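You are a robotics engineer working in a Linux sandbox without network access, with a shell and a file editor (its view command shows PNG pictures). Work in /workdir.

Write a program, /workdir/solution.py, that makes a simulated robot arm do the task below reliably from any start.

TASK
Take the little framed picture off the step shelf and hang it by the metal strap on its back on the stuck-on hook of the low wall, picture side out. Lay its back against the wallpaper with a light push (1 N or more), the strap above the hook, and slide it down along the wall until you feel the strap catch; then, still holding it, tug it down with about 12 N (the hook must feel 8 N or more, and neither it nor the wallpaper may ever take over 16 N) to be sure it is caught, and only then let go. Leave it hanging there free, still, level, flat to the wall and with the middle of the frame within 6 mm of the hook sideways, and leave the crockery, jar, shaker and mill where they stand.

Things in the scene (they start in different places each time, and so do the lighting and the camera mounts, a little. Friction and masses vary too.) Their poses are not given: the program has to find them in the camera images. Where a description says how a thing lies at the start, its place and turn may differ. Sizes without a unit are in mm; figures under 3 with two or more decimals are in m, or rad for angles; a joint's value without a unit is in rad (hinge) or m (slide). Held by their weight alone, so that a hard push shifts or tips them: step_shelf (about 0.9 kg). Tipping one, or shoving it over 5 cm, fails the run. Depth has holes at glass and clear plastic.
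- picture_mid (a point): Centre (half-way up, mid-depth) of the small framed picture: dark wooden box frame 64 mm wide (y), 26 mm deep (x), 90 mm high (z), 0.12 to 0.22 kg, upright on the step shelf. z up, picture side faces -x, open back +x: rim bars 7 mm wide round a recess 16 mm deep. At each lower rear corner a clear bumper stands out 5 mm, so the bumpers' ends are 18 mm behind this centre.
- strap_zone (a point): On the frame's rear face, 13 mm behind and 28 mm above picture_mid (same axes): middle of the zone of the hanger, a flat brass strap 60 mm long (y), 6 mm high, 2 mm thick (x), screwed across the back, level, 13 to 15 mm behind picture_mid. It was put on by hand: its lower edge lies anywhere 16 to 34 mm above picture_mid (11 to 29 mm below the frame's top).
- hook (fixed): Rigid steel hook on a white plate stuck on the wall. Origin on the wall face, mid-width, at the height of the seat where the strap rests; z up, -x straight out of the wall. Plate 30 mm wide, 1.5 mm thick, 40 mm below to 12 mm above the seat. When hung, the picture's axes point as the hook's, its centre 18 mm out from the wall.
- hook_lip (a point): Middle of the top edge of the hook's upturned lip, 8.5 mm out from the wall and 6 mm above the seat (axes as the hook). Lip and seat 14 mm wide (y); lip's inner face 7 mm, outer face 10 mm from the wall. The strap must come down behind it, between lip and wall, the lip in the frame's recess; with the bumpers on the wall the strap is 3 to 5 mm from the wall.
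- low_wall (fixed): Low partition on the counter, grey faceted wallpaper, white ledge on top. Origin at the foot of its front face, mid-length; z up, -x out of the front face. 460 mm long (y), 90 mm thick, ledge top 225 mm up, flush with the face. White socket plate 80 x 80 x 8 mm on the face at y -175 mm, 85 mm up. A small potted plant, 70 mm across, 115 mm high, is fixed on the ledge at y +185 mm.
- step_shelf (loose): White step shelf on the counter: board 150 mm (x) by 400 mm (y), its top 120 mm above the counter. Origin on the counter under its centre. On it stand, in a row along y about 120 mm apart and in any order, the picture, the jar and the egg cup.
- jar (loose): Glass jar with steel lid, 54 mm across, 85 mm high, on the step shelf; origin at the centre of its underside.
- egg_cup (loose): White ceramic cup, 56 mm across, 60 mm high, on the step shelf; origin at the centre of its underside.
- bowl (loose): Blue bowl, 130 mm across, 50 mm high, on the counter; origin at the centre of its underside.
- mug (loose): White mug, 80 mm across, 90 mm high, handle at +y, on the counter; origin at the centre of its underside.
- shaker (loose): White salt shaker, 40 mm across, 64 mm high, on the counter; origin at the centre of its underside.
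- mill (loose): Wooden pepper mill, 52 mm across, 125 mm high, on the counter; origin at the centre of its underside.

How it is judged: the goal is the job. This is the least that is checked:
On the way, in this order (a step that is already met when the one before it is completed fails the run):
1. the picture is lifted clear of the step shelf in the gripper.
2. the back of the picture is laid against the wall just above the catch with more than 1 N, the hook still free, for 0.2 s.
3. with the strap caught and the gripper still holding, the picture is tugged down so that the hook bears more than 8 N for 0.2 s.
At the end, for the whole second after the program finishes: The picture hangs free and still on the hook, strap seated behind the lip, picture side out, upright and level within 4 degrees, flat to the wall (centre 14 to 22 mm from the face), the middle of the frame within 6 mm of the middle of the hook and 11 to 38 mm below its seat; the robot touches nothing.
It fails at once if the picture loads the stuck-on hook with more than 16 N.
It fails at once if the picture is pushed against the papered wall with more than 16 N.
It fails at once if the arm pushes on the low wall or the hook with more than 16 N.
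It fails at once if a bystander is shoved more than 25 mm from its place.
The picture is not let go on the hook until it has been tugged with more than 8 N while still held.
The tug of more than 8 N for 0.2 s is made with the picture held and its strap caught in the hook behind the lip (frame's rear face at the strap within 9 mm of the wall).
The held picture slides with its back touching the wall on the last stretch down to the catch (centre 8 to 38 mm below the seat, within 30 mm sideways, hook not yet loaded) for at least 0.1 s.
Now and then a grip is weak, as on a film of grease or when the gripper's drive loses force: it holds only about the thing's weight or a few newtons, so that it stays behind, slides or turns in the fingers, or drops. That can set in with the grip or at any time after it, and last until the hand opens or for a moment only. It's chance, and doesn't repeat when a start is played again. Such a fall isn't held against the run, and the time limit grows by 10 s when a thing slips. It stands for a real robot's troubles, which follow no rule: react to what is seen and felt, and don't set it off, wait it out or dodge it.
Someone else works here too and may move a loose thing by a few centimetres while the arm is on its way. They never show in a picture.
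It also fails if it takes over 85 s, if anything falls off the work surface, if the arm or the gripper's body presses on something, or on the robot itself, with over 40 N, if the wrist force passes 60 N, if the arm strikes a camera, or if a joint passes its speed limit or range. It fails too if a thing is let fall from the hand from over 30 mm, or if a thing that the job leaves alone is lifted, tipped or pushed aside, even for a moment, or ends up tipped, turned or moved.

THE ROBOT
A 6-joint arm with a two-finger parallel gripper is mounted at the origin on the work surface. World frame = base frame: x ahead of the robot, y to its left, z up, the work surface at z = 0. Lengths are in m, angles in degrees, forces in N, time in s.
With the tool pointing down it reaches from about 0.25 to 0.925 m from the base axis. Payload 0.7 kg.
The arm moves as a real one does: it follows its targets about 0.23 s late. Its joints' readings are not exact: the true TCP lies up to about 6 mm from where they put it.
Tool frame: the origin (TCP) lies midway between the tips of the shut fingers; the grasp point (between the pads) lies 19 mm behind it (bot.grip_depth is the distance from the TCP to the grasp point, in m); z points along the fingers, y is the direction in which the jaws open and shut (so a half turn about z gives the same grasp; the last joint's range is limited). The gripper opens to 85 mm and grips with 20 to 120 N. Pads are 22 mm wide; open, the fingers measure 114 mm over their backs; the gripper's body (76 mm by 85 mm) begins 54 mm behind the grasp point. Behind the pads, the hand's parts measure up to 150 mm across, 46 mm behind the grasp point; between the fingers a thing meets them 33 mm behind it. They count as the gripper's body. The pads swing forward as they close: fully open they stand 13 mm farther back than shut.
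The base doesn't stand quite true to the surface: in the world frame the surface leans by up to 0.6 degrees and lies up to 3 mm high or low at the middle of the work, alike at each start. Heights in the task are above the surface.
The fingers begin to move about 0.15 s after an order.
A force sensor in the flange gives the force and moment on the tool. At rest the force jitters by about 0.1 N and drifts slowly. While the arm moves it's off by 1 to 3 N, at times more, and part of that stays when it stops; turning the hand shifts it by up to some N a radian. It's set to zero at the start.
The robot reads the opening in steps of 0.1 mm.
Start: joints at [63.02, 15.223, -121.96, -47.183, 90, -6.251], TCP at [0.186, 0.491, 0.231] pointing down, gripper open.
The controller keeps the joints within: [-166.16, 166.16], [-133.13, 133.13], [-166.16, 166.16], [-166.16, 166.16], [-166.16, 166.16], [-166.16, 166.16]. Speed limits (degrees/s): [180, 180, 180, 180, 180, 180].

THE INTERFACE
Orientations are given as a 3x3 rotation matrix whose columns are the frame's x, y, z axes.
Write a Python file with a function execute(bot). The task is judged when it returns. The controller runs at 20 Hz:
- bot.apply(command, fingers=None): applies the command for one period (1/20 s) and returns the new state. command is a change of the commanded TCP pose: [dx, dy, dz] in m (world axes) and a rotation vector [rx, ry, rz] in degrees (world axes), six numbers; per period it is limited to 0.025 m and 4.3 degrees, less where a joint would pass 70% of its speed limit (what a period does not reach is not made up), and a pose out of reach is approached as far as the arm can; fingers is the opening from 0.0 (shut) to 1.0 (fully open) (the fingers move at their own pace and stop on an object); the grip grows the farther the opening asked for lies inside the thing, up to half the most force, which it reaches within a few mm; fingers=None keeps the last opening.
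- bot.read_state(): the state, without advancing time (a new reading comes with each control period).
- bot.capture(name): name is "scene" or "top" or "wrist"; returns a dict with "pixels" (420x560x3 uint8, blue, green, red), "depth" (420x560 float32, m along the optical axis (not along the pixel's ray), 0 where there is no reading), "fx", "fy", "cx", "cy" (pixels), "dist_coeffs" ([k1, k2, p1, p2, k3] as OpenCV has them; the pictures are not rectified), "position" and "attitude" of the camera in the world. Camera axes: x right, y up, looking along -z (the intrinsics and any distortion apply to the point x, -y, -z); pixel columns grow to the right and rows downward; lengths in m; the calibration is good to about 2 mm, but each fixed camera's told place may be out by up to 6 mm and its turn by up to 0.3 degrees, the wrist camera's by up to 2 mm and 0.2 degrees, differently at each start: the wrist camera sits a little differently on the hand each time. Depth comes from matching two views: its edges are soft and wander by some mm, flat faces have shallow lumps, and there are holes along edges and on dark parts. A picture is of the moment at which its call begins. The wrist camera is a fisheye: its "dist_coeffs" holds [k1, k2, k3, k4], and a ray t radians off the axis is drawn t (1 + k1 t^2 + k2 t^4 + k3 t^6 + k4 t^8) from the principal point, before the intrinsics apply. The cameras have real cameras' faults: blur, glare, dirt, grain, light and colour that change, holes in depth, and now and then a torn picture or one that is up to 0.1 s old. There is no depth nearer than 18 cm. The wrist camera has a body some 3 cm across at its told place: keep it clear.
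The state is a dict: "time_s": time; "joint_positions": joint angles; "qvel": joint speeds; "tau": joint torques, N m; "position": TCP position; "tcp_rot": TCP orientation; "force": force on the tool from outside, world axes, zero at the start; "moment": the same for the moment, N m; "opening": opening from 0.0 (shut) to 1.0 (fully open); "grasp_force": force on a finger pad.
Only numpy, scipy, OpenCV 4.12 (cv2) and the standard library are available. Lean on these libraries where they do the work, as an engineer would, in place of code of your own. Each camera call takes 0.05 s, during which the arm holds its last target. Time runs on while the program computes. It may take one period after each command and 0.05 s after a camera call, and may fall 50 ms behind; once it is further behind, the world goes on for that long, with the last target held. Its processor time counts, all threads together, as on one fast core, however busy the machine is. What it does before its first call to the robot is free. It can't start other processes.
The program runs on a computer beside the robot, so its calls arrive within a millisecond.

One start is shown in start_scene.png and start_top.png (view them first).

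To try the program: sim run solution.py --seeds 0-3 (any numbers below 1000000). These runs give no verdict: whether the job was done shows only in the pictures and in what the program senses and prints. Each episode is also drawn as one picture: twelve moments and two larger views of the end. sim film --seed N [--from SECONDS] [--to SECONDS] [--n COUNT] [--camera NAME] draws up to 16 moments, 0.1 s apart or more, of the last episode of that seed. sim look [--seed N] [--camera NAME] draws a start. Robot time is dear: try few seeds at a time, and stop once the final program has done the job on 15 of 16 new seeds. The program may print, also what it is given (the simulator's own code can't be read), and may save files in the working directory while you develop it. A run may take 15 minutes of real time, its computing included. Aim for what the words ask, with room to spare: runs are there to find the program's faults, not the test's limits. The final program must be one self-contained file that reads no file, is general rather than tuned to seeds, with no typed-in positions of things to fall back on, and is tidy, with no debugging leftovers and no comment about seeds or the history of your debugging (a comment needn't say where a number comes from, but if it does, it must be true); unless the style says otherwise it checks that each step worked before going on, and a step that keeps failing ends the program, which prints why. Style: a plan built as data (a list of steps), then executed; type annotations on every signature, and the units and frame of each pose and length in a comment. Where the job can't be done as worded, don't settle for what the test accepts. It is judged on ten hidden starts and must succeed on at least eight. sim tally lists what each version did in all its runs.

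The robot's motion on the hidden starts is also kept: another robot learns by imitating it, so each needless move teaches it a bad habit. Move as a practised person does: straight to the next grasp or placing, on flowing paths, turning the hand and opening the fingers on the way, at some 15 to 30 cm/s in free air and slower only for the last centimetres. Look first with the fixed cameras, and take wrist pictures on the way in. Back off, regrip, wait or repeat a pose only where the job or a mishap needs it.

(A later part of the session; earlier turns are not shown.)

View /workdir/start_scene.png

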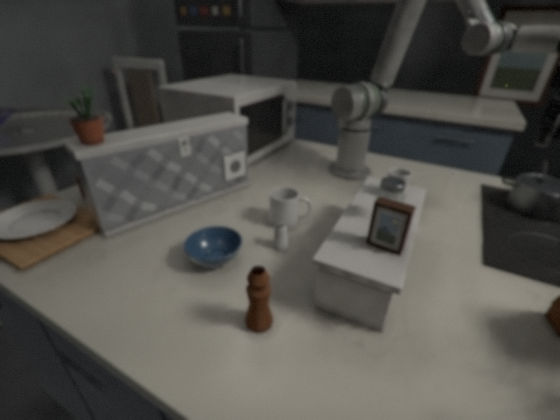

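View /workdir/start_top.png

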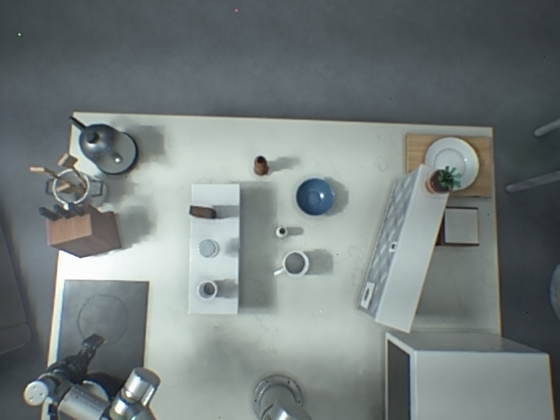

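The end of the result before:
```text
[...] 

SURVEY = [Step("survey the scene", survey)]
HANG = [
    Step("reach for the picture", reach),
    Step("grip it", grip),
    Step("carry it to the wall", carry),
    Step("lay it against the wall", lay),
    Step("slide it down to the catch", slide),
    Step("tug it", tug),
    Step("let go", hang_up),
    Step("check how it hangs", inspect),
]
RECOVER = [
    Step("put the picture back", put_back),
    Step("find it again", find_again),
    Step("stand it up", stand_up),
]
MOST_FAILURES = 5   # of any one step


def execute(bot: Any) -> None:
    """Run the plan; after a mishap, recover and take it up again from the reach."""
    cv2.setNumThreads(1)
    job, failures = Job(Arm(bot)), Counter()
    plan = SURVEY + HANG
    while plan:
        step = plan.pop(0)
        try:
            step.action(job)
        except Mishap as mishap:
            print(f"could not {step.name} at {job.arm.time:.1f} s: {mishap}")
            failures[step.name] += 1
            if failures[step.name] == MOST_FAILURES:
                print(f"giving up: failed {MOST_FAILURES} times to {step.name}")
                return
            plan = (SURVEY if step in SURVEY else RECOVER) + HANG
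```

```bash
cd /workdir && sed -n 1,640p solution.py
```

```bash
cd /workdir && sed -n 640,1000p solution.py
```

```bash
cd /workdir && sed -n 1000,1270p solution.py; cat dev.py dev_fault.py; cat fault.json
```

```text
"""Take the framed picture off the step shelf and hang it on the hook of the low wall.

Conventions: lengths are in m, angles in rad, forces in N and times in s unless a comment says
otherwise.  A pose is a 4x4 matrix whose columns are a frame's axes and origin.  The frames are
  world    the robot's base: x ahead, y left, z up;
  tool     origin at the TCP, z along the fingers, y across the jaws, wrist camera on the +x side;
  picture  origin at its centre, z to its top, +x out of its open back;
  wall     origin on the face at counter height, z up, +x into the wall (the hook has these axes).
"""
from __future__ import annotations

from collections import Counter
from dataclasses import dataclass, field
from functools import lru_cache
from itertools import product
from typing import Any, Callable, Iterator, Optional

import cv2
import numpy as np
from scipy import ndimage
from scipy.interpolate import BSpline
from scipy.spatial import cKDTree
from scipy.spatial.transform import Rotation

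Array = np.ndarray
X, Y, Z = np.eye(3)

# The things (m, each in its own frame).
PICTURE_HALF = np.array([0.013, 0.032, 0.045])
RIM = 0.007                    # width of the frame's bars
BUMPER_X = 0.018               # ends of the bumpers, behind the picture's centre
STRAP_RANGE = (0.016, 0.034)   # lower edge of the strap, above the picture's centre
SHELF_TOP, SHELF_SIZE = 0.120, (0.400, 0.150)
LEDGE_TOP, LEDGE_SIZE = 0.225, (0.460, 0.090)
PLATE_HALF_WIDTH, PLATE_BELOW, PLATE_THICKNESS = 0.015, 0.040, 0.0015   # PLATE_BELOW: under the seat


class Mishap(Exception):
    """A step did not achieve what it is there for."""


# ---------------------------------------------------------------------------------- geometry

def unit(vector: Array) -> Array:
    return vector / np.linalg.norm(vector)


def make_pose(position: Array = np.zeros(3), rotvec: Array = np.zeros(3)) -> Array:
    """Pose from a position (m) and a rotation vector (rad), both in the parent frame."""
    pose = np.eye(4)
    pose[:3, :3], pose[:3, 3] = Rotation.from_rotvec(rotvec).as_matrix(), position
    return pose


def upright_pose(position: Array, ahead: Array, up: Array) -> Array:
    """Pose at `position` (m) with z along `up` and x as near to `ahead` as that allows."""
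    left = unit(np.cross(up, ahead))
    pose = make_pose(position)
    pose[:3, :3] = np.column_stack([np.cross(left, up), left, up])
    return pose


def transform(pose: Array, points: Array) -> Array:
    """Points (m) of the frame `pose`, expressed in its parent frame."""
    return points @ pose[:3, :3].T + pose[:3, 3]


def rotvec_between(start: Array, end: Array) -> Array:
    """Rotation vector (rad, parent frame) that turns the axes of one pose into another's."""
    return Rotation.from_matrix(end[:3, :3] @ start[:3, :3].T).as_rotvec()


def pose_gap(first: Array, second: Array) -> tuple[float, float]:
    """Distance (m) and angle (rad) between two poses."""
    return (float(np.linalg.norm(first[:3, 3] - second[:3, 3])),
            float(np.linalg.norm(rotvec_between(first, second))))


def median_pose(poses: list[Array]) -> Array:
    """Component-wise median of poses that lie close together."""
    turn = np.median([rotvec_between(poses[-1], pose) for pose in poses], axis=0)
    pose = make_pose(rotvec=turn) @ poses[-1]
    pose[:3, 3] = np.median([each[:3, 3] for each in poses], axis=0)
    return pose


def grid(xs: Any, ys: Any, zs: Any) -> Array:
    """All combinations of the coordinates, shaped (len(zs), len(ys), len(xs), 3)."""
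    z, y, x = np.meshgrid(zs, ys, xs, indexing="ij")
    return np.stack([x, y, z], axis=-1)


@dataclass
class Plane:
    point: Array    # m, world
    normal: Array   # unit vector, world

    def height(self, points: Array) -> Array:
        """Signed distance (m) of world points from the plane."""
        return (points - self.point) @ self.normal

    def at_height(self, xy: Array, height: float) -> Array:
        """World point (m) with the given x and y that lies `height` above a level plane."""
        point = np.array([xy[0], xy[1], 0.0])
        return point + Z * (height - self.height(point)) / self.normal[2]


def fit_plane(points: Array, towards: Array) -> Optional[Plane]:
    """Trimmed least-squares plane of world points (m), its normal on the side `towards`."""
    if len(points) < 150:
        return None
    points = points[::1 + len(points) // 3000]
    plane = Plane(np.median(points, axis=0), towards)
    for _ in range(6):
        error = np.abs(plane.height(points))
        kept = points[error <= 2.5 * np.median(error)]
        normal = np.linalg.eigh(np.cov(kept.T))[1][:, 0]
        plane = Plane(kept.mean(axis=0), normal * np.sign(normal @ towards))
    return plane


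# ----------------------------------------------------------------------------------- cameras

@lru_cache(maxsize=8)
def pixel_rays(shape: tuple[int, int], matrix: tuple[float, ...], lens: tuple[float, ...]) -> Array:
    """Each pixel's ray at unit depth (OpenCV camera axes); NaN where it is too oblique to use."""
    pixels = np.indices(shape, dtype=np.float32)[::-1].reshape(2, -1).T.reshape(-1, 1, 2).copy()
    undistort = cv2.fisheye.undistortPoints if len(lens) == 4 else cv2.undistortPoints
    flat = undistort(pixels, np.reshape(matrix, (3, 3)), np.array(lens)).reshape(*shape, 2)
    radius = np.hypot(pixels[:, 0, 0] - matrix[2], pixels[:, 0, 1] - matrix[5]) / matrix[0]
    flat[radius.reshape(shape) > 1.4] = np.nan
    return np.dstack([flat, np.ones(shape, np.float32)])


class View:
    """One camera picture with its geometry."""

    def __init__(self, shot: dict[str, Any]) -> None:
        self.colour = shot["pixels"].astype(np.float32)
        self.blue = self.colour[..., 0].copy()      # the brown frame is darkest in this channel
        self.depth = np.where(shot["depth"] > 0, shot["depth"], np.nan).astype(np.float32)
        self.matrix = np.array([[shot["fx"], 0, shot["cx"]], [0, shot["fy"], shot["cy"]], [0, 0, 1]])
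        self.lens = np.asarray(shot["dist_coeffs"], float)
        self.pose = make_pose(shot["position"])     # OpenCV camera axes in the world
        self.pose[:3, :3] = shot["attitude"] * np.array([1, -1, -1])
        rays = pixel_rays(self.depth.shape, tuple(self.matrix.ravel()), tuple(self.lens))
        self.cloud = cv2.transform(rays * self.depth[..., None], self.pose[:3])   # m, world

    def project(self, points: Array) -> Array:
        """Pixel coordinates of world points (m); those behind the camera land off the picture."""
        local = (points.reshape(-1, 3) - self.pose[:3, 3]) @ self.pose[:3, :3]
        local[:, 2] = np.maximum(local[:, 2], 1e-4)
        if len(self.lens) == 4:
            flat = (local[:, :2] / local[:, 2:])[None]
            pixels = cv2.fisheye.distortPoints(flat, self.matrix, self.lens)
        else:
            pixels = cv2.projectPoints(local, np.zeros(3), np.zeros(3), self.matrix, self.lens)[0]
        return pixels.reshape(*points.shape[:-1], 2)

    def points(self) -> Array:
        """A thinned list of the depth points (m, world)."""
        points = self.cloud[::2, ::2].reshape(-1, 3)
        return points[np.isfinite(points[:, 0])].astype(float)


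def sample(image: Array, pixels: Array) -> Array:
    """Interpolated values of an image at a two-dimensional array of pixel coordinates."""
    return cv2.remap(image, pixels.astype(np.float32), None, cv2.INTER_LINEAR,
                     borderMode=cv2.BORDER_REPLICATE)


def find_counter(view: View) -> Plane:
    """The work surface as this view has it, which takes up the camera's and the arm's errors."""
    points = view.points()
    near = (np.abs(points[:, 2]) < 0.025) & (np.hypot(points[:, 0], points[:, 1]) < 0.9)
    counter = fit_plane(points[near], Z)
    if counter is None:
        raise Mishap("the work surface is not in view")
    return counter


@dataclass
class Patch:
    """A level, roughly rectangular top face."""
    pose: Array      # world; z up, y along the long side
    misfit: float    # m, by how much its size differs from the one sought


def find_patches(view: View, counter: Plane, level: float, size: tuple[float, float],
                 thickness: float) -> list[Patch]:
    """Top faces `level` (m) above the counter, those nearest to `size` (m, long side first) first."""
    row = np.append(counter.normal, -counter.normal @ counter.point - level)[None]
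    slab = np.abs(cv2.transform(view.cloud, row)) < thickness
    joined = cv2.morphologyEx(slab.astype(np.uint8), cv2.MORPH_CLOSE, np.ones((3, 3)))
    labels = cv2.connectedComponents(cv2.morphologyEx(joined, cv2.MORPH_OPEN, np.ones((2, 2))))[1]
    patches = []
    for label, box in enumerate(ndimage.find_objects(labels), 1):
        points = view.cloud[box][(labels[box] == label) & slab[box]]
        if len(points) >= 30:
            centre, sides, degrees = cv2.minAreaRect(points[:, :2].copy())
            yaw = np.radians(degrees + (90 if sides[0] > sides[1] else 0))
            pose = upright_pose(counter.at_height(centre, level),
                                np.array([np.cos(yaw), np.sin(yaw), 0]), counter.normal)
            patches.append(Patch(pose, float(np.abs(np.sort(sides)[::-1] - size).sum())))
    return sorted(patches, key=lambda patch: patch.misfit)


# ------------------------------------------------------------------------ seeing the picture

# Freedoms for the edge fit, each a shift (m) and a turn (rad) of like effect in the picture's frame.
SHIFT_X, SHIFT_Y, SHIFT_Z, ROLL, PITCH, YAW = np.diag([1e-3, 1e-3, 1e-3, 0.02, 0.02, 0.02])


def picture_edges(eye: Array) -> tuple[Array, Array]:
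    """Points on the dark frame's outline as seen from `eye`, and steps from them to its light side.

    All in m in the picture's frame; the inner edge against the white mat counts when it shows."""
    axes, edges = np.eye(3), []     # middle, direction, half length, light side
    for along, sign_a, sign_b in product(range(3), (-1, 1), (-1, 1)):
        face_a, face_b = sign_a * axes[along - 1], sign_b * axes[along - 2]
        middle = (face_a + face_b) * PICTURE_HALF
        if ((eye - middle) @ face_a > 0) != ((eye - middle) @ face_b > 0):
            edges.append((middle, axes[along], PICTURE_HALF[along], face_a + face_b))
    if unit(eye + X * PICTURE_HALF)[0] < -0.3:
        for (across, along), sign in product(((Y, Z), (Z, Y)), (-1, 1)):
            middle = sign * across * (PICTURE_HALF - RIM) - X * PICTURE_HALF
            edges.append((middle, along, along @ PICTURE_HALF - RIM, -sign * across))
    points, steps = [], []
    for middle, along, half, light in edges:
        step = np.cross(along, unit(eye - middle))      # shorter as the edge is foreshortened
        offsets = np.linspace(0.003 - half, half - 0.003, int(half * np.linalg.norm(step) / 0.0015) + 1)
        points.append(middle + np.outer(offsets, along))
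        steps.append(np.tile(1e-3 * unit(step) * np.sign(step @ light), (len(offsets), 1)))
    return np.vstack(points), np.vstack(steps)


def fit_edges(view: View, pose: Array, freedoms: list[Array],
              reaches: tuple[float, ...] = (5, 3, 2)) -> tuple[Array, float]:
    """Refine the picture's pose (world) on its edges, sought within `reaches` pixels in turn.

    Also returns the share of the outline that then lies on a dark-to-light edge."""
    nudges = [make_pose(freedom[:3], freedom[3:]) for freedom in freedoms]
    damping, support = np.diag([0.05] * len(freedoms) + [12.0]), 0.0
    for reach in reaches:
        points, steps = picture_edges(transform(np.linalg.inv(pose), view.pose[:3, 3]))
        variants = [points, points + steps] + [transform(nudge, points) for nudge in nudges]
        pixels, stepped, *nudged = view.project(transform(pose, np.array(variants)))
        normals = stepped - pixels
        normals /= np.linalg.norm(normals, axis=1, keepdims=True) + 1e-9
        jacobian = np.einsum("kni,ni->nk", np.array(nudged) - pixels, normals)
        jacobian = np.column_stack([jacobian, np.ones(len(points))])   # glare eats into dark edges
        offsets = np.arange(-reach - 1, reach + 1.01, 0.25)
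        profiles = sample(view.blue, pixels[:, None] + offsets[:, None] * normals[:, None])
        slopes = ndimage.gaussian_filter1d(np.sqrt(profiles), 2, axis=1, order=1) * 4
        peaks = np.argmax(slopes * np.exp(-0.5 * (offsets / reach) ** 2), axis=1)
        around = np.clip(slopes, 0, None) ** 2 * (np.abs(offsets - offsets[peaks, None]) < 1.1)
        found = around @ offsets / (around.sum(axis=1) + 1e-9)
        strength = np.clip((slopes[np.arange(len(peaks)), peaks] - 0.3) / 0.7, 0, 1)
        change = np.zeros(jacobian.shape[1])
        for scale in (reach, reach / 2, reach / 4, reach / 4):
            weights = strength / (1 + ((found - jacobian @ change) / scale) ** 2) ** 2
            change = np.linalg.solve(jacobian.T @ (weights[:, None] * jacobian) + damping,
                                     jacobian.T @ (weights * found))
        change[-1] = np.clip(change[-1], -1, 1)
        twist = change[:-1] @ np.array(freedoms)
        pose = pose @ make_pose(twist[:3], twist[3:])
        support = float(np.mean(strength * (np.abs(found - jacobian @ change) < 0.8)))
    return pose, support


def log_colours(view: View, points: Array) -> Array:
    """Rows of log blue, green and red at world points (m)."""
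    return np.log(sample(view.colour, view.project(points.reshape(1, -1, 3)))[0] + 5)


def face_points(pose: Array, side: float, zs: Array) -> Array:
    """World points (m) inside the rim of the back (`side` 1) or front (-1), at picture heights `zs` (m)."""
    return transform(pose, grid([side * PICTURE_HALF[0]], np.linspace(-0.021, 0.021, 9), zs).reshape(-1, 3))


def front_evidence(view: View, pose: Array) -> float:
    """From 1 if the picture side is where `pose` (world) has it to -1 if it is opposite.

    The picture side is as neutral in colour as the white surroundings; the back is brown, or
    no lighter than the wood."""
    eye = transform(np.linalg.inv(pose), view.pose[:3, 3])
    side = np.sign(eye[0])
    points = face_points(pose, side, np.linspace(-0.034, 0.034, 13))
    pixels = view.project(points[None]).astype(np.float32)
    unhidden = np.mean(np.linalg.norm(sample(view.cloud, pixels)[0] - pose[:3, 3], axis=1) < 0.06)
    if unhidden < 0.6 and np.linalg.norm(eye) > 0.24:     # nearer than that there is no depth to tell
        return 0.0
    angles = np.linspace(0, 2 * np.pi, 40)
    around = log_colours(view, pose[:3, 3] + 0.06 * np.column_stack([np.cos(angles), np.sin(angles), np.full(40, -0.7)]))
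    white = np.median(around[np.argsort(around.sum(axis=1))[20:]], axis=0)
    face = log_colours(view, points) - white
    brown = np.median(face[:, 2] - face[:, 0])
    up = np.round(pose[2, :3])      # picture frame; the bar that faces the sky shows the wood's colour
    bar = (np.outer(np.linspace(-0.024, 0.024, 20), Z if up[0] or up[1] else Y)
           + up * PICTURE_HALF + Y * abs(up[0]) * (PICTURE_HALF[1] - RIM / 2))
< truncated lines 301-367 >
...uality)


def refine_either_way(view: View, counter: Plane, known: Sighting) -> Sighting:
    """Like refine_resting, without trusting which side of the known pose is the front."""
    seen = max((refine_resting(view, counter, pose, known.rest, known.support)
                for pose in (known.pose, turned(known.pose, Z))), key=lambda each: each.quality)
    seen.pose = nearest_twin(seen.pose, known.pose)
    return seen


def sight_picture(view: View, counter: Plane, rest: Rest, support: float,
                  near: Array, radius: float) -> Optional[Sighting]:
    """The picture resting in this way within `radius` (m) of `near` (m, world), if the view shows it."""
    sightings = []
    for patch in find_patches(view, counter, support + rest.height, rest.footprint, 0.010):
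        if patch.misfit < 0.025 and np.linalg.norm(patch.pose[:2, 3] - near[:2]) < radius:
            pose = patch.pose @ make_pose(-Z * min(rest.height / 2, rest.height - 0.013), np.array(rest.turn))
            if front_evidence(view, pose) < 0:
                pose = turned(pose, Z)
            sightings.append(refine_resting(view, counter, pose, rest, support))
            sightings[-1].quality -= 10 * patch.misfit
    return max((each for each in sightings if each.quality > 0.35), key=lambda each: each.quality, default=None)


# --------------------------------------------------------------------------- seeing the wall

CELL = 0.002   # m, one pixel of the square-on picture of the wall
FACE_Y, FACE_Z = np.arange(-0.22, 0.221, CELL), np.arange(0.02, 0.211, CELL)   # m, wall frame


def fit_wall(view: View, counter: Plane, guess: Array) -> Optional[Array]:
    """The wall's pose (world) from this view's depth; its place along the wall stays as guessed."""
    points = view.points()
    local = transform(np.linalg.inv(guess), points)
    inside = ((np.abs(local[:, 0]) < 0.025) & (local[:, 1] > -0.125) & (local[:, 1] < 0.21)
              & (local[:, 2] > 0.03) & (local[:, 2] < 0.20))    # clear of socket, foot and ledge
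    face = fit_plane(points[inside], guess[:3, 0])
    if face is None or face.normal @ guess[:3, 0] < np.cos(0.1):
        return None
    wall = upright_pose(guess[:3, 3], face.normal, counter.normal)
    wall[:3, 3] += wall[:3, 0] * (wall[:3, 0] @ (face.point - wall[:3, 3]))
    wall[:3, 3] -= counter.normal * counter.height(wall[:3, 3])
    return wall


def face_image(view: View, wall: Array, x: float = 0.0) -> tuple[Array, Array]:
    """Square-on log brightness of the wall at depth `x` (m, wall frame), and where it is in sight.

    Rows follow FACE_Z and columns FACE_Y."""
    pixels = view.project(transform(wall, grid([x], FACE_Y, FACE_Z)[:, :, 0]))
    image = np.log(sample(view.colour, pixels).mean(axis=2) + 5)
    off_face = np.abs((sample(view.cloud, pixels) - wall[:3, 3]) @ wall[:3, 0])
    clear = cv2.morphologyEx((off_face < 0.005).astype(np.uint8), cv2.MORPH_CLOSE, np.ones((5, 5)))
    return image, cv2.erode(clear, np.ones((5, 5))) > 0


def wallpaper_pattern(image: Array, clear: Array) -> Array:
    """The facets of a face image without its shading; zero where the face is hidden."""
    weight = clear.astype(np.float32)
    fine, coarse = (cv2.GaussianBlur(image * weight, (0, 0), sigma)
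                    / (cv2.GaussianBlur(weight, (0, 0), sigma) + 1e-6) for sigma in (1.2, 5))
    pattern = (fine - coarse) * weight
    limit = 2 * np.sqrt(np.sum(pattern ** 2) / (weight.sum() + 1)) + 1e-6
    return np.clip(pattern / limit, -1, 1).astype(np.float32)


def find_peak(scores: Array) -> tuple[float, float, float]:
    """Row and column of the highest score, to a fraction of a pixel, and that score."""
    row, column = np.array(np.unravel_index(np.argmax(scores[1:-1, 1:-1]), scores[1:-1, 1:-1].shape)) + 1
    lines = scores[row - 1:row + 2, column], scores[row, column - 1:column + 2]
    down, across = (np.clip((a - c) / (2 * (a - 2 * b + c) - 1e-9), -1, 1) for a, b, c in lines)
    return row + down, column + across, float(scores[row, column])


def find_hook(image: Array) -> tuple[Array, float]:
    """The hook's origin (m, wall frame) from its white plate in a face image, and the contrast."""
    def strip(y: float, half_y: float, z_low: float, z_high: float) -> Array:
        """Mean brightness of a rectangle (m) about each possible place of the hook's origin."""
        ys, zs = np.arange(-14, 15) * CELL, np.arange(-26, 27) * CELL
        kernel = np.outer((zs >= z_low) & (zs <= z_high), np.abs(ys - y) <= half_y).astype(np.float32)
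        return cv2.filter2D(image, -1, kernel / kernel.sum(), borderType=cv2.BORDER_REPLICATE)

    edge, low = PLATE_HALF_WIDTH, -PLATE_BELOW
    sides = [strip(sign * (edge - 0.004), 0.0035, low + 0.003, -0.007)
             - strip(sign * (edge + 0.004), 0.0035, low + 0.003, -0.007) for sign in (-1, 1)]
    bottom = strip(0, edge - 0.002, low + 0.001, low + 0.007) - strip(0, edge - 0.002, low - 0.007, low - 0.001)
    scores = np.cbrt(np.prod(np.clip([*sides, bottom], 0, None), axis=0))
    scores[FACE_Z < 0.1] = 0
    row, column, contrast = find_peak(scores)
    return np.array([0, FACE_Y[0] + column * CELL, FACE_Z[0] + row * CELL]), contrast


def match_wallpaper(pattern: Array, reference: Array) -> tuple[float, float]:
    """How far (m, along the wall's y) the pattern lies from the reference, and how well it agrees."""
    rows, columns = 5, 12
    padded = np.pad(reference, ((rows, rows), (columns, columns)))
    overlap = cv2.matchTemplate(padded ** 2, (pattern != 0).astype(np.float32), cv2.TM_CCORR)
    scores = cv2.matchTemplate(padded, pattern, cv2.TM_CCORR)
    _, column, agreement = find_peak(scores / np.sqrt(np.abs(overlap) * np.sum(pattern ** 2) + 1.0))
    return (columns - column) * CELL, agreement


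# ----------------------------------------------------------------------------------- the arm

PERIOD = 0.05    # s
STROKE = 0.085   # m, the fingers' full opening
CRUISE, ACCELERATION, TURN_RATE = 0.25, 0.6, np.radians(68)   # m/s, m/s^2, rad/s
JOINT_ROOM = np.radians([156, 123, 156, 156, 156, 156])       # the limits, less room for corrections

# The links (m), fitted to the robot's own readings of joints and TCP.
SHOULDER = np.array([0.0, 0.0, 0.2548])      # world
UPPER_ARM, FOREARM, WRIST_LINK = 0.4607, 0.3438, 0.1672
WRIST_OFFSET, WRIST_LENGTH = 0.0572, 0.2158  # wrist centre: beside the arm's plane, behind the TCP


def joint_angles(tool: Array) -> Array:
    """The six joint angles (rad) for a tool pose (world), with the elbow up."""
    wrist = tool[:3, 3] - WRIST_LENGTH * tool[:3, 2] - SHOULDER
    base = np.arctan2(wrist[1], wrist[0]) - np.arcsin(WRIST_OFFSET / np.hypot(wrist[0], wrist[1]))
    outward, across = np.array([np.cos(base), np.sin(base), 0]), np.array([-np.sin(base), np.cos(base), 0])
    link = unit(np.cross(tool[:3, 2], across))
    end = wrist - WRIST_LINK * link
    span = np.hypot(end @ outward, end[2])
    bend = np.arccos(np.clip((span ** 2 - UPPER_ARM ** 2 - FOREARM ** 2) / (2 * UPPER_ARM * FOREARM), -1, 1))
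    shoulder = (np.arctan2(end @ outward, end[2])
                - np.arctan2(FOREARM * np.sin(bend), UPPER_ARM + FOREARM * np.cos(bend)))
    return np.array([base, shoulder, -bend, np.arctan2(link @ outward, link[2]) - shoulder - bend,
                     np.arccos(-across @ tool[:3, 2]), -np.arctan2(across @ tool[:3, 0], -across @ tool[:3, 1])])


def step_towards(start: Array, end: Array, distance: float, angle: float) -> Array:
    """The pose on the way from `start` to `end`, at most `distance` (m) and `angle` (rad) on."""
    far, wide = pose_gap(start, end)
    share = min(1.0, distance / (far + 1e-12), angle / (wide + 1e-12))
    pose = make_pose(rotvec=share * rotvec_between(start, end)) @ start
    pose[:3, 3] = start[:3, 3] + share * (end[:3, 3] - start[:3, 3])
    return pose


class Arm:
    """The robot, with the pose last commanded (`target`, world) and its latest state."""

    def __init__(self, bot: Any) -> None:
        self.bot = bot
        self.state = bot.read_state()
        self.target = self.pose
        self.fingers = STROKE    # m, the opening asked for

    @property
    def pose(self) -> Array:
        """The tool's pose (world) as the joints read it."""
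        pose = make_pose(self.state["position"])
        pose[:3, :3] = self.state["tcp_rot"]
        return pose

    @property
    def time(self) -> float:
        return self.bot.read_state()["time_s"]

    @property
    def opening(self) -> float:
        """Gap between the pads (m)."""
        return self.state["opening"] * STROKE

    @property
    def wrench(self) -> Array:
        """Force (N) and moment (N m) on the tool, world axes."""
        return np.concatenate([self.state["force"], self.state["moment"]])

    def command(self, pose: Array) -> None:
        """Head for a tool pose (world) for one period, no faster than the controller carries out."""
        pose = step_towards(self.target, pose, 0.024, np.radians(4.2))
        swing = np.abs(joint_angles(pose) - joint_angles(self.target)).max() / np.radians(5.5)
        if swing > 1:
            pose = step_towards(self.target, pose, *np.divide(pose_gap(self.target, pose), swing))
        change = np.concatenate([pose[:3, 3] - self.target[:3, 3], np.degrees(rotvec_between(self.target, pose))])
        self.state, self.target = self.bot.apply(change, self.fingers / STROKE), pose

    def shift(self, offset: Array) -> None:
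        """Move the target by `offset` (m, world) in one period."""
        self.command(make_pose(offset) @ self.target)

    def wait(self, duration: float) -> None:
        for _ in range(round(duration / PERIOD)):
            self.command(self.target)

    def look(self, camera: str) -> View:
        return View(self.bot.capture(camera))

    def glide(self, route: Callable[[Array], list[Array]], goal: Callable[[], Array],
              end_speed: float = 0.02, cruise: float = CRUISE, last_stretch: float = 0.05) -> Iterator[float]:
        """Follow a smooth path to a goal (tool pose, world) that may be corrected on the way.

        `route` gives the corners (m, world) to be rounded for a goal.  The hand has finished turning
        `last_stretch` (m) before the end, and near the end corrections come before progress.
        After each period this yields the length left (m)."""
        start, pose, aim = self.target, self.target, goal()
        shares = np.linspace(0, 1, 120)
        progress, clock = 0.0, self.time - PERIOD
        while progress < 1 or pose_gap(self.target, aim)[0] > 1e-4 or pose_gap(self.target, aim)[1] > 1e-3:
            aim = step_towards(aim, goal(), 0.006, 0.04)
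            corners = np.array([start[:3, 3], *route(aim), aim[:3, 3]])
            degree = min(2, len(corners) - 1)
            knots = np.pad(np.linspace(0, 1, len(corners) - degree + 1), degree, mode="edge")
            points = BSpline(knots, corners, degree)(shares)
            pieces = np.linalg.norm(np.diff(points, axis=0), axis=1) + 1e-7
            length = np.append(0, np.cumsum(pieces))

            # Turn about the vertical the way that keeps the last joint in range, and tilt the rest.
            travel = joint_angles(aim) - joint_angles(start)
            yaw = travel[0] - travel[5]
            tilt = rotvec_between(start, make_pose(rotvec=-Z * yaw) @ aim)
            begin = min(last_stretch, 0.2 * length[-1])
            phase = np.clip((length - begin) / max(length[-1] - begin - last_stretch, 0.6 * length[-1]), 0, 1)
            turn = phase - np.sin(2 * np.pi * phase) / (4 * np.pi)

            middle = length[1:] - pieces / 2
            speed = np.sqrt(np.minimum(0.03 ** 2 + 2 * ACCELERATION * middle,
                                       end_speed ** 2 + ACCELERATION * (length[-1] - middle)))
            turning = np.diff(turn) * np.linalg.norm(tilt + Z * yaw) / TURN_RATE
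            times = np.append(0, np.cumsum(np.maximum(pieces / np.minimum(speed, cruise), turning)))

            elapsed, clock = min(self.time - clock, 2 * PERIOD), self.time
            left = length[-1] - np.interp(progress, shares, length)
            far, wide = pose_gap(aim, goal())
            correcting = left < 0.12 and (far > 0.004 or wide > 0.05)
            if not correcting and pose_gap(self.target, pose)[0] < 0.01 and pose_gap(self.target, pose)[1] < 0.1:
                progress = float(np.interp(np.interp(progress, shares, times) + elapsed, times, shares))
            done = np.interp(progress, shares, turn)
            pose = make_pose(rotvec=Z * yaw * done) @ make_pose(rotvec=tilt * done) @ start
            pose[:3, 3] = [np.interp(progress, shares, column) for column in points.T]
            self.command(pose)
            yield float(length[-1] - np.interp(progress, shares, length))

    def go(self, goal: Array, corners: list[Array], **pace: float) -> None:
        """Glide to a fixed tool pose round the given corners (m), all in the world frame."""
        for _ in self.glide(lambda aim: corners, lambda: goal, **pace):
            pass


# ------------------------------------------------------------------------------------ the job

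LEAN = np.radians(15)                         # of the hand to the picture side, to clear the wall
GRASP_POINT = np.array([-0.002, 0.0, 0.023])  # m, picture frame
SQUEEZE = 0.011               # m, how far inside the frame the fingers are sent
CARRY_HEIGHT = 0.245          # m, of the picture's foot above the counter: clear of jar and ledge
LAY_GAP = 0.006               # m, between bumpers and wall where feeling for the wall begins
LAY_HEIGHT = 0.005            # m, picture's centre above the seat there: any strap clears the lip
HIGHEST = -STRAP_RANGE[0] + 0.005   # m, its centre above the seat: the highest a true catch can be,
LOWEST = -STRAP_RANGE[1] - 0.018    # and the lowest, with the pads slid as far as they can
TOP_OUT = np.radians(0.3)     # lean of the picture's top from the wall; the push takes it up
PUSH, TUG = 2.5, 11.5         # N, on the wall and on the hook
WALL_FRICTION = 0.25          # share of the push that the wallpaper takes off the tug
PUSH_LEVER = 0.21             # m, from the force sensor down to the bumpers
CREEP, SLIDE = 0.003, 0.006   # m/s; the arm's lag turns each mm/s at a contact into 1 to 2 N
STIFFNESS = 5000.0            # N/m, of the arm against the hook


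@dataclass
class Hold:
    """How the picture sits in the hand."""
    pose: Array          # tool frame
    look: Array          # tool frame, as the edge fit has it, errors and all
    width: float         # m, between the pads
    force: float         # N, on a pad when the grip was new
    camera: Array        # wrist camera's pose, tool frame
    moved: float = 0.0   # wrist pictures in a row that showed it displaced
    slack: int = 0       # periods in a row with the pad force down
    faltered: bool = False   # whether the pad force has been down at all


@dataclass
class Job:
```

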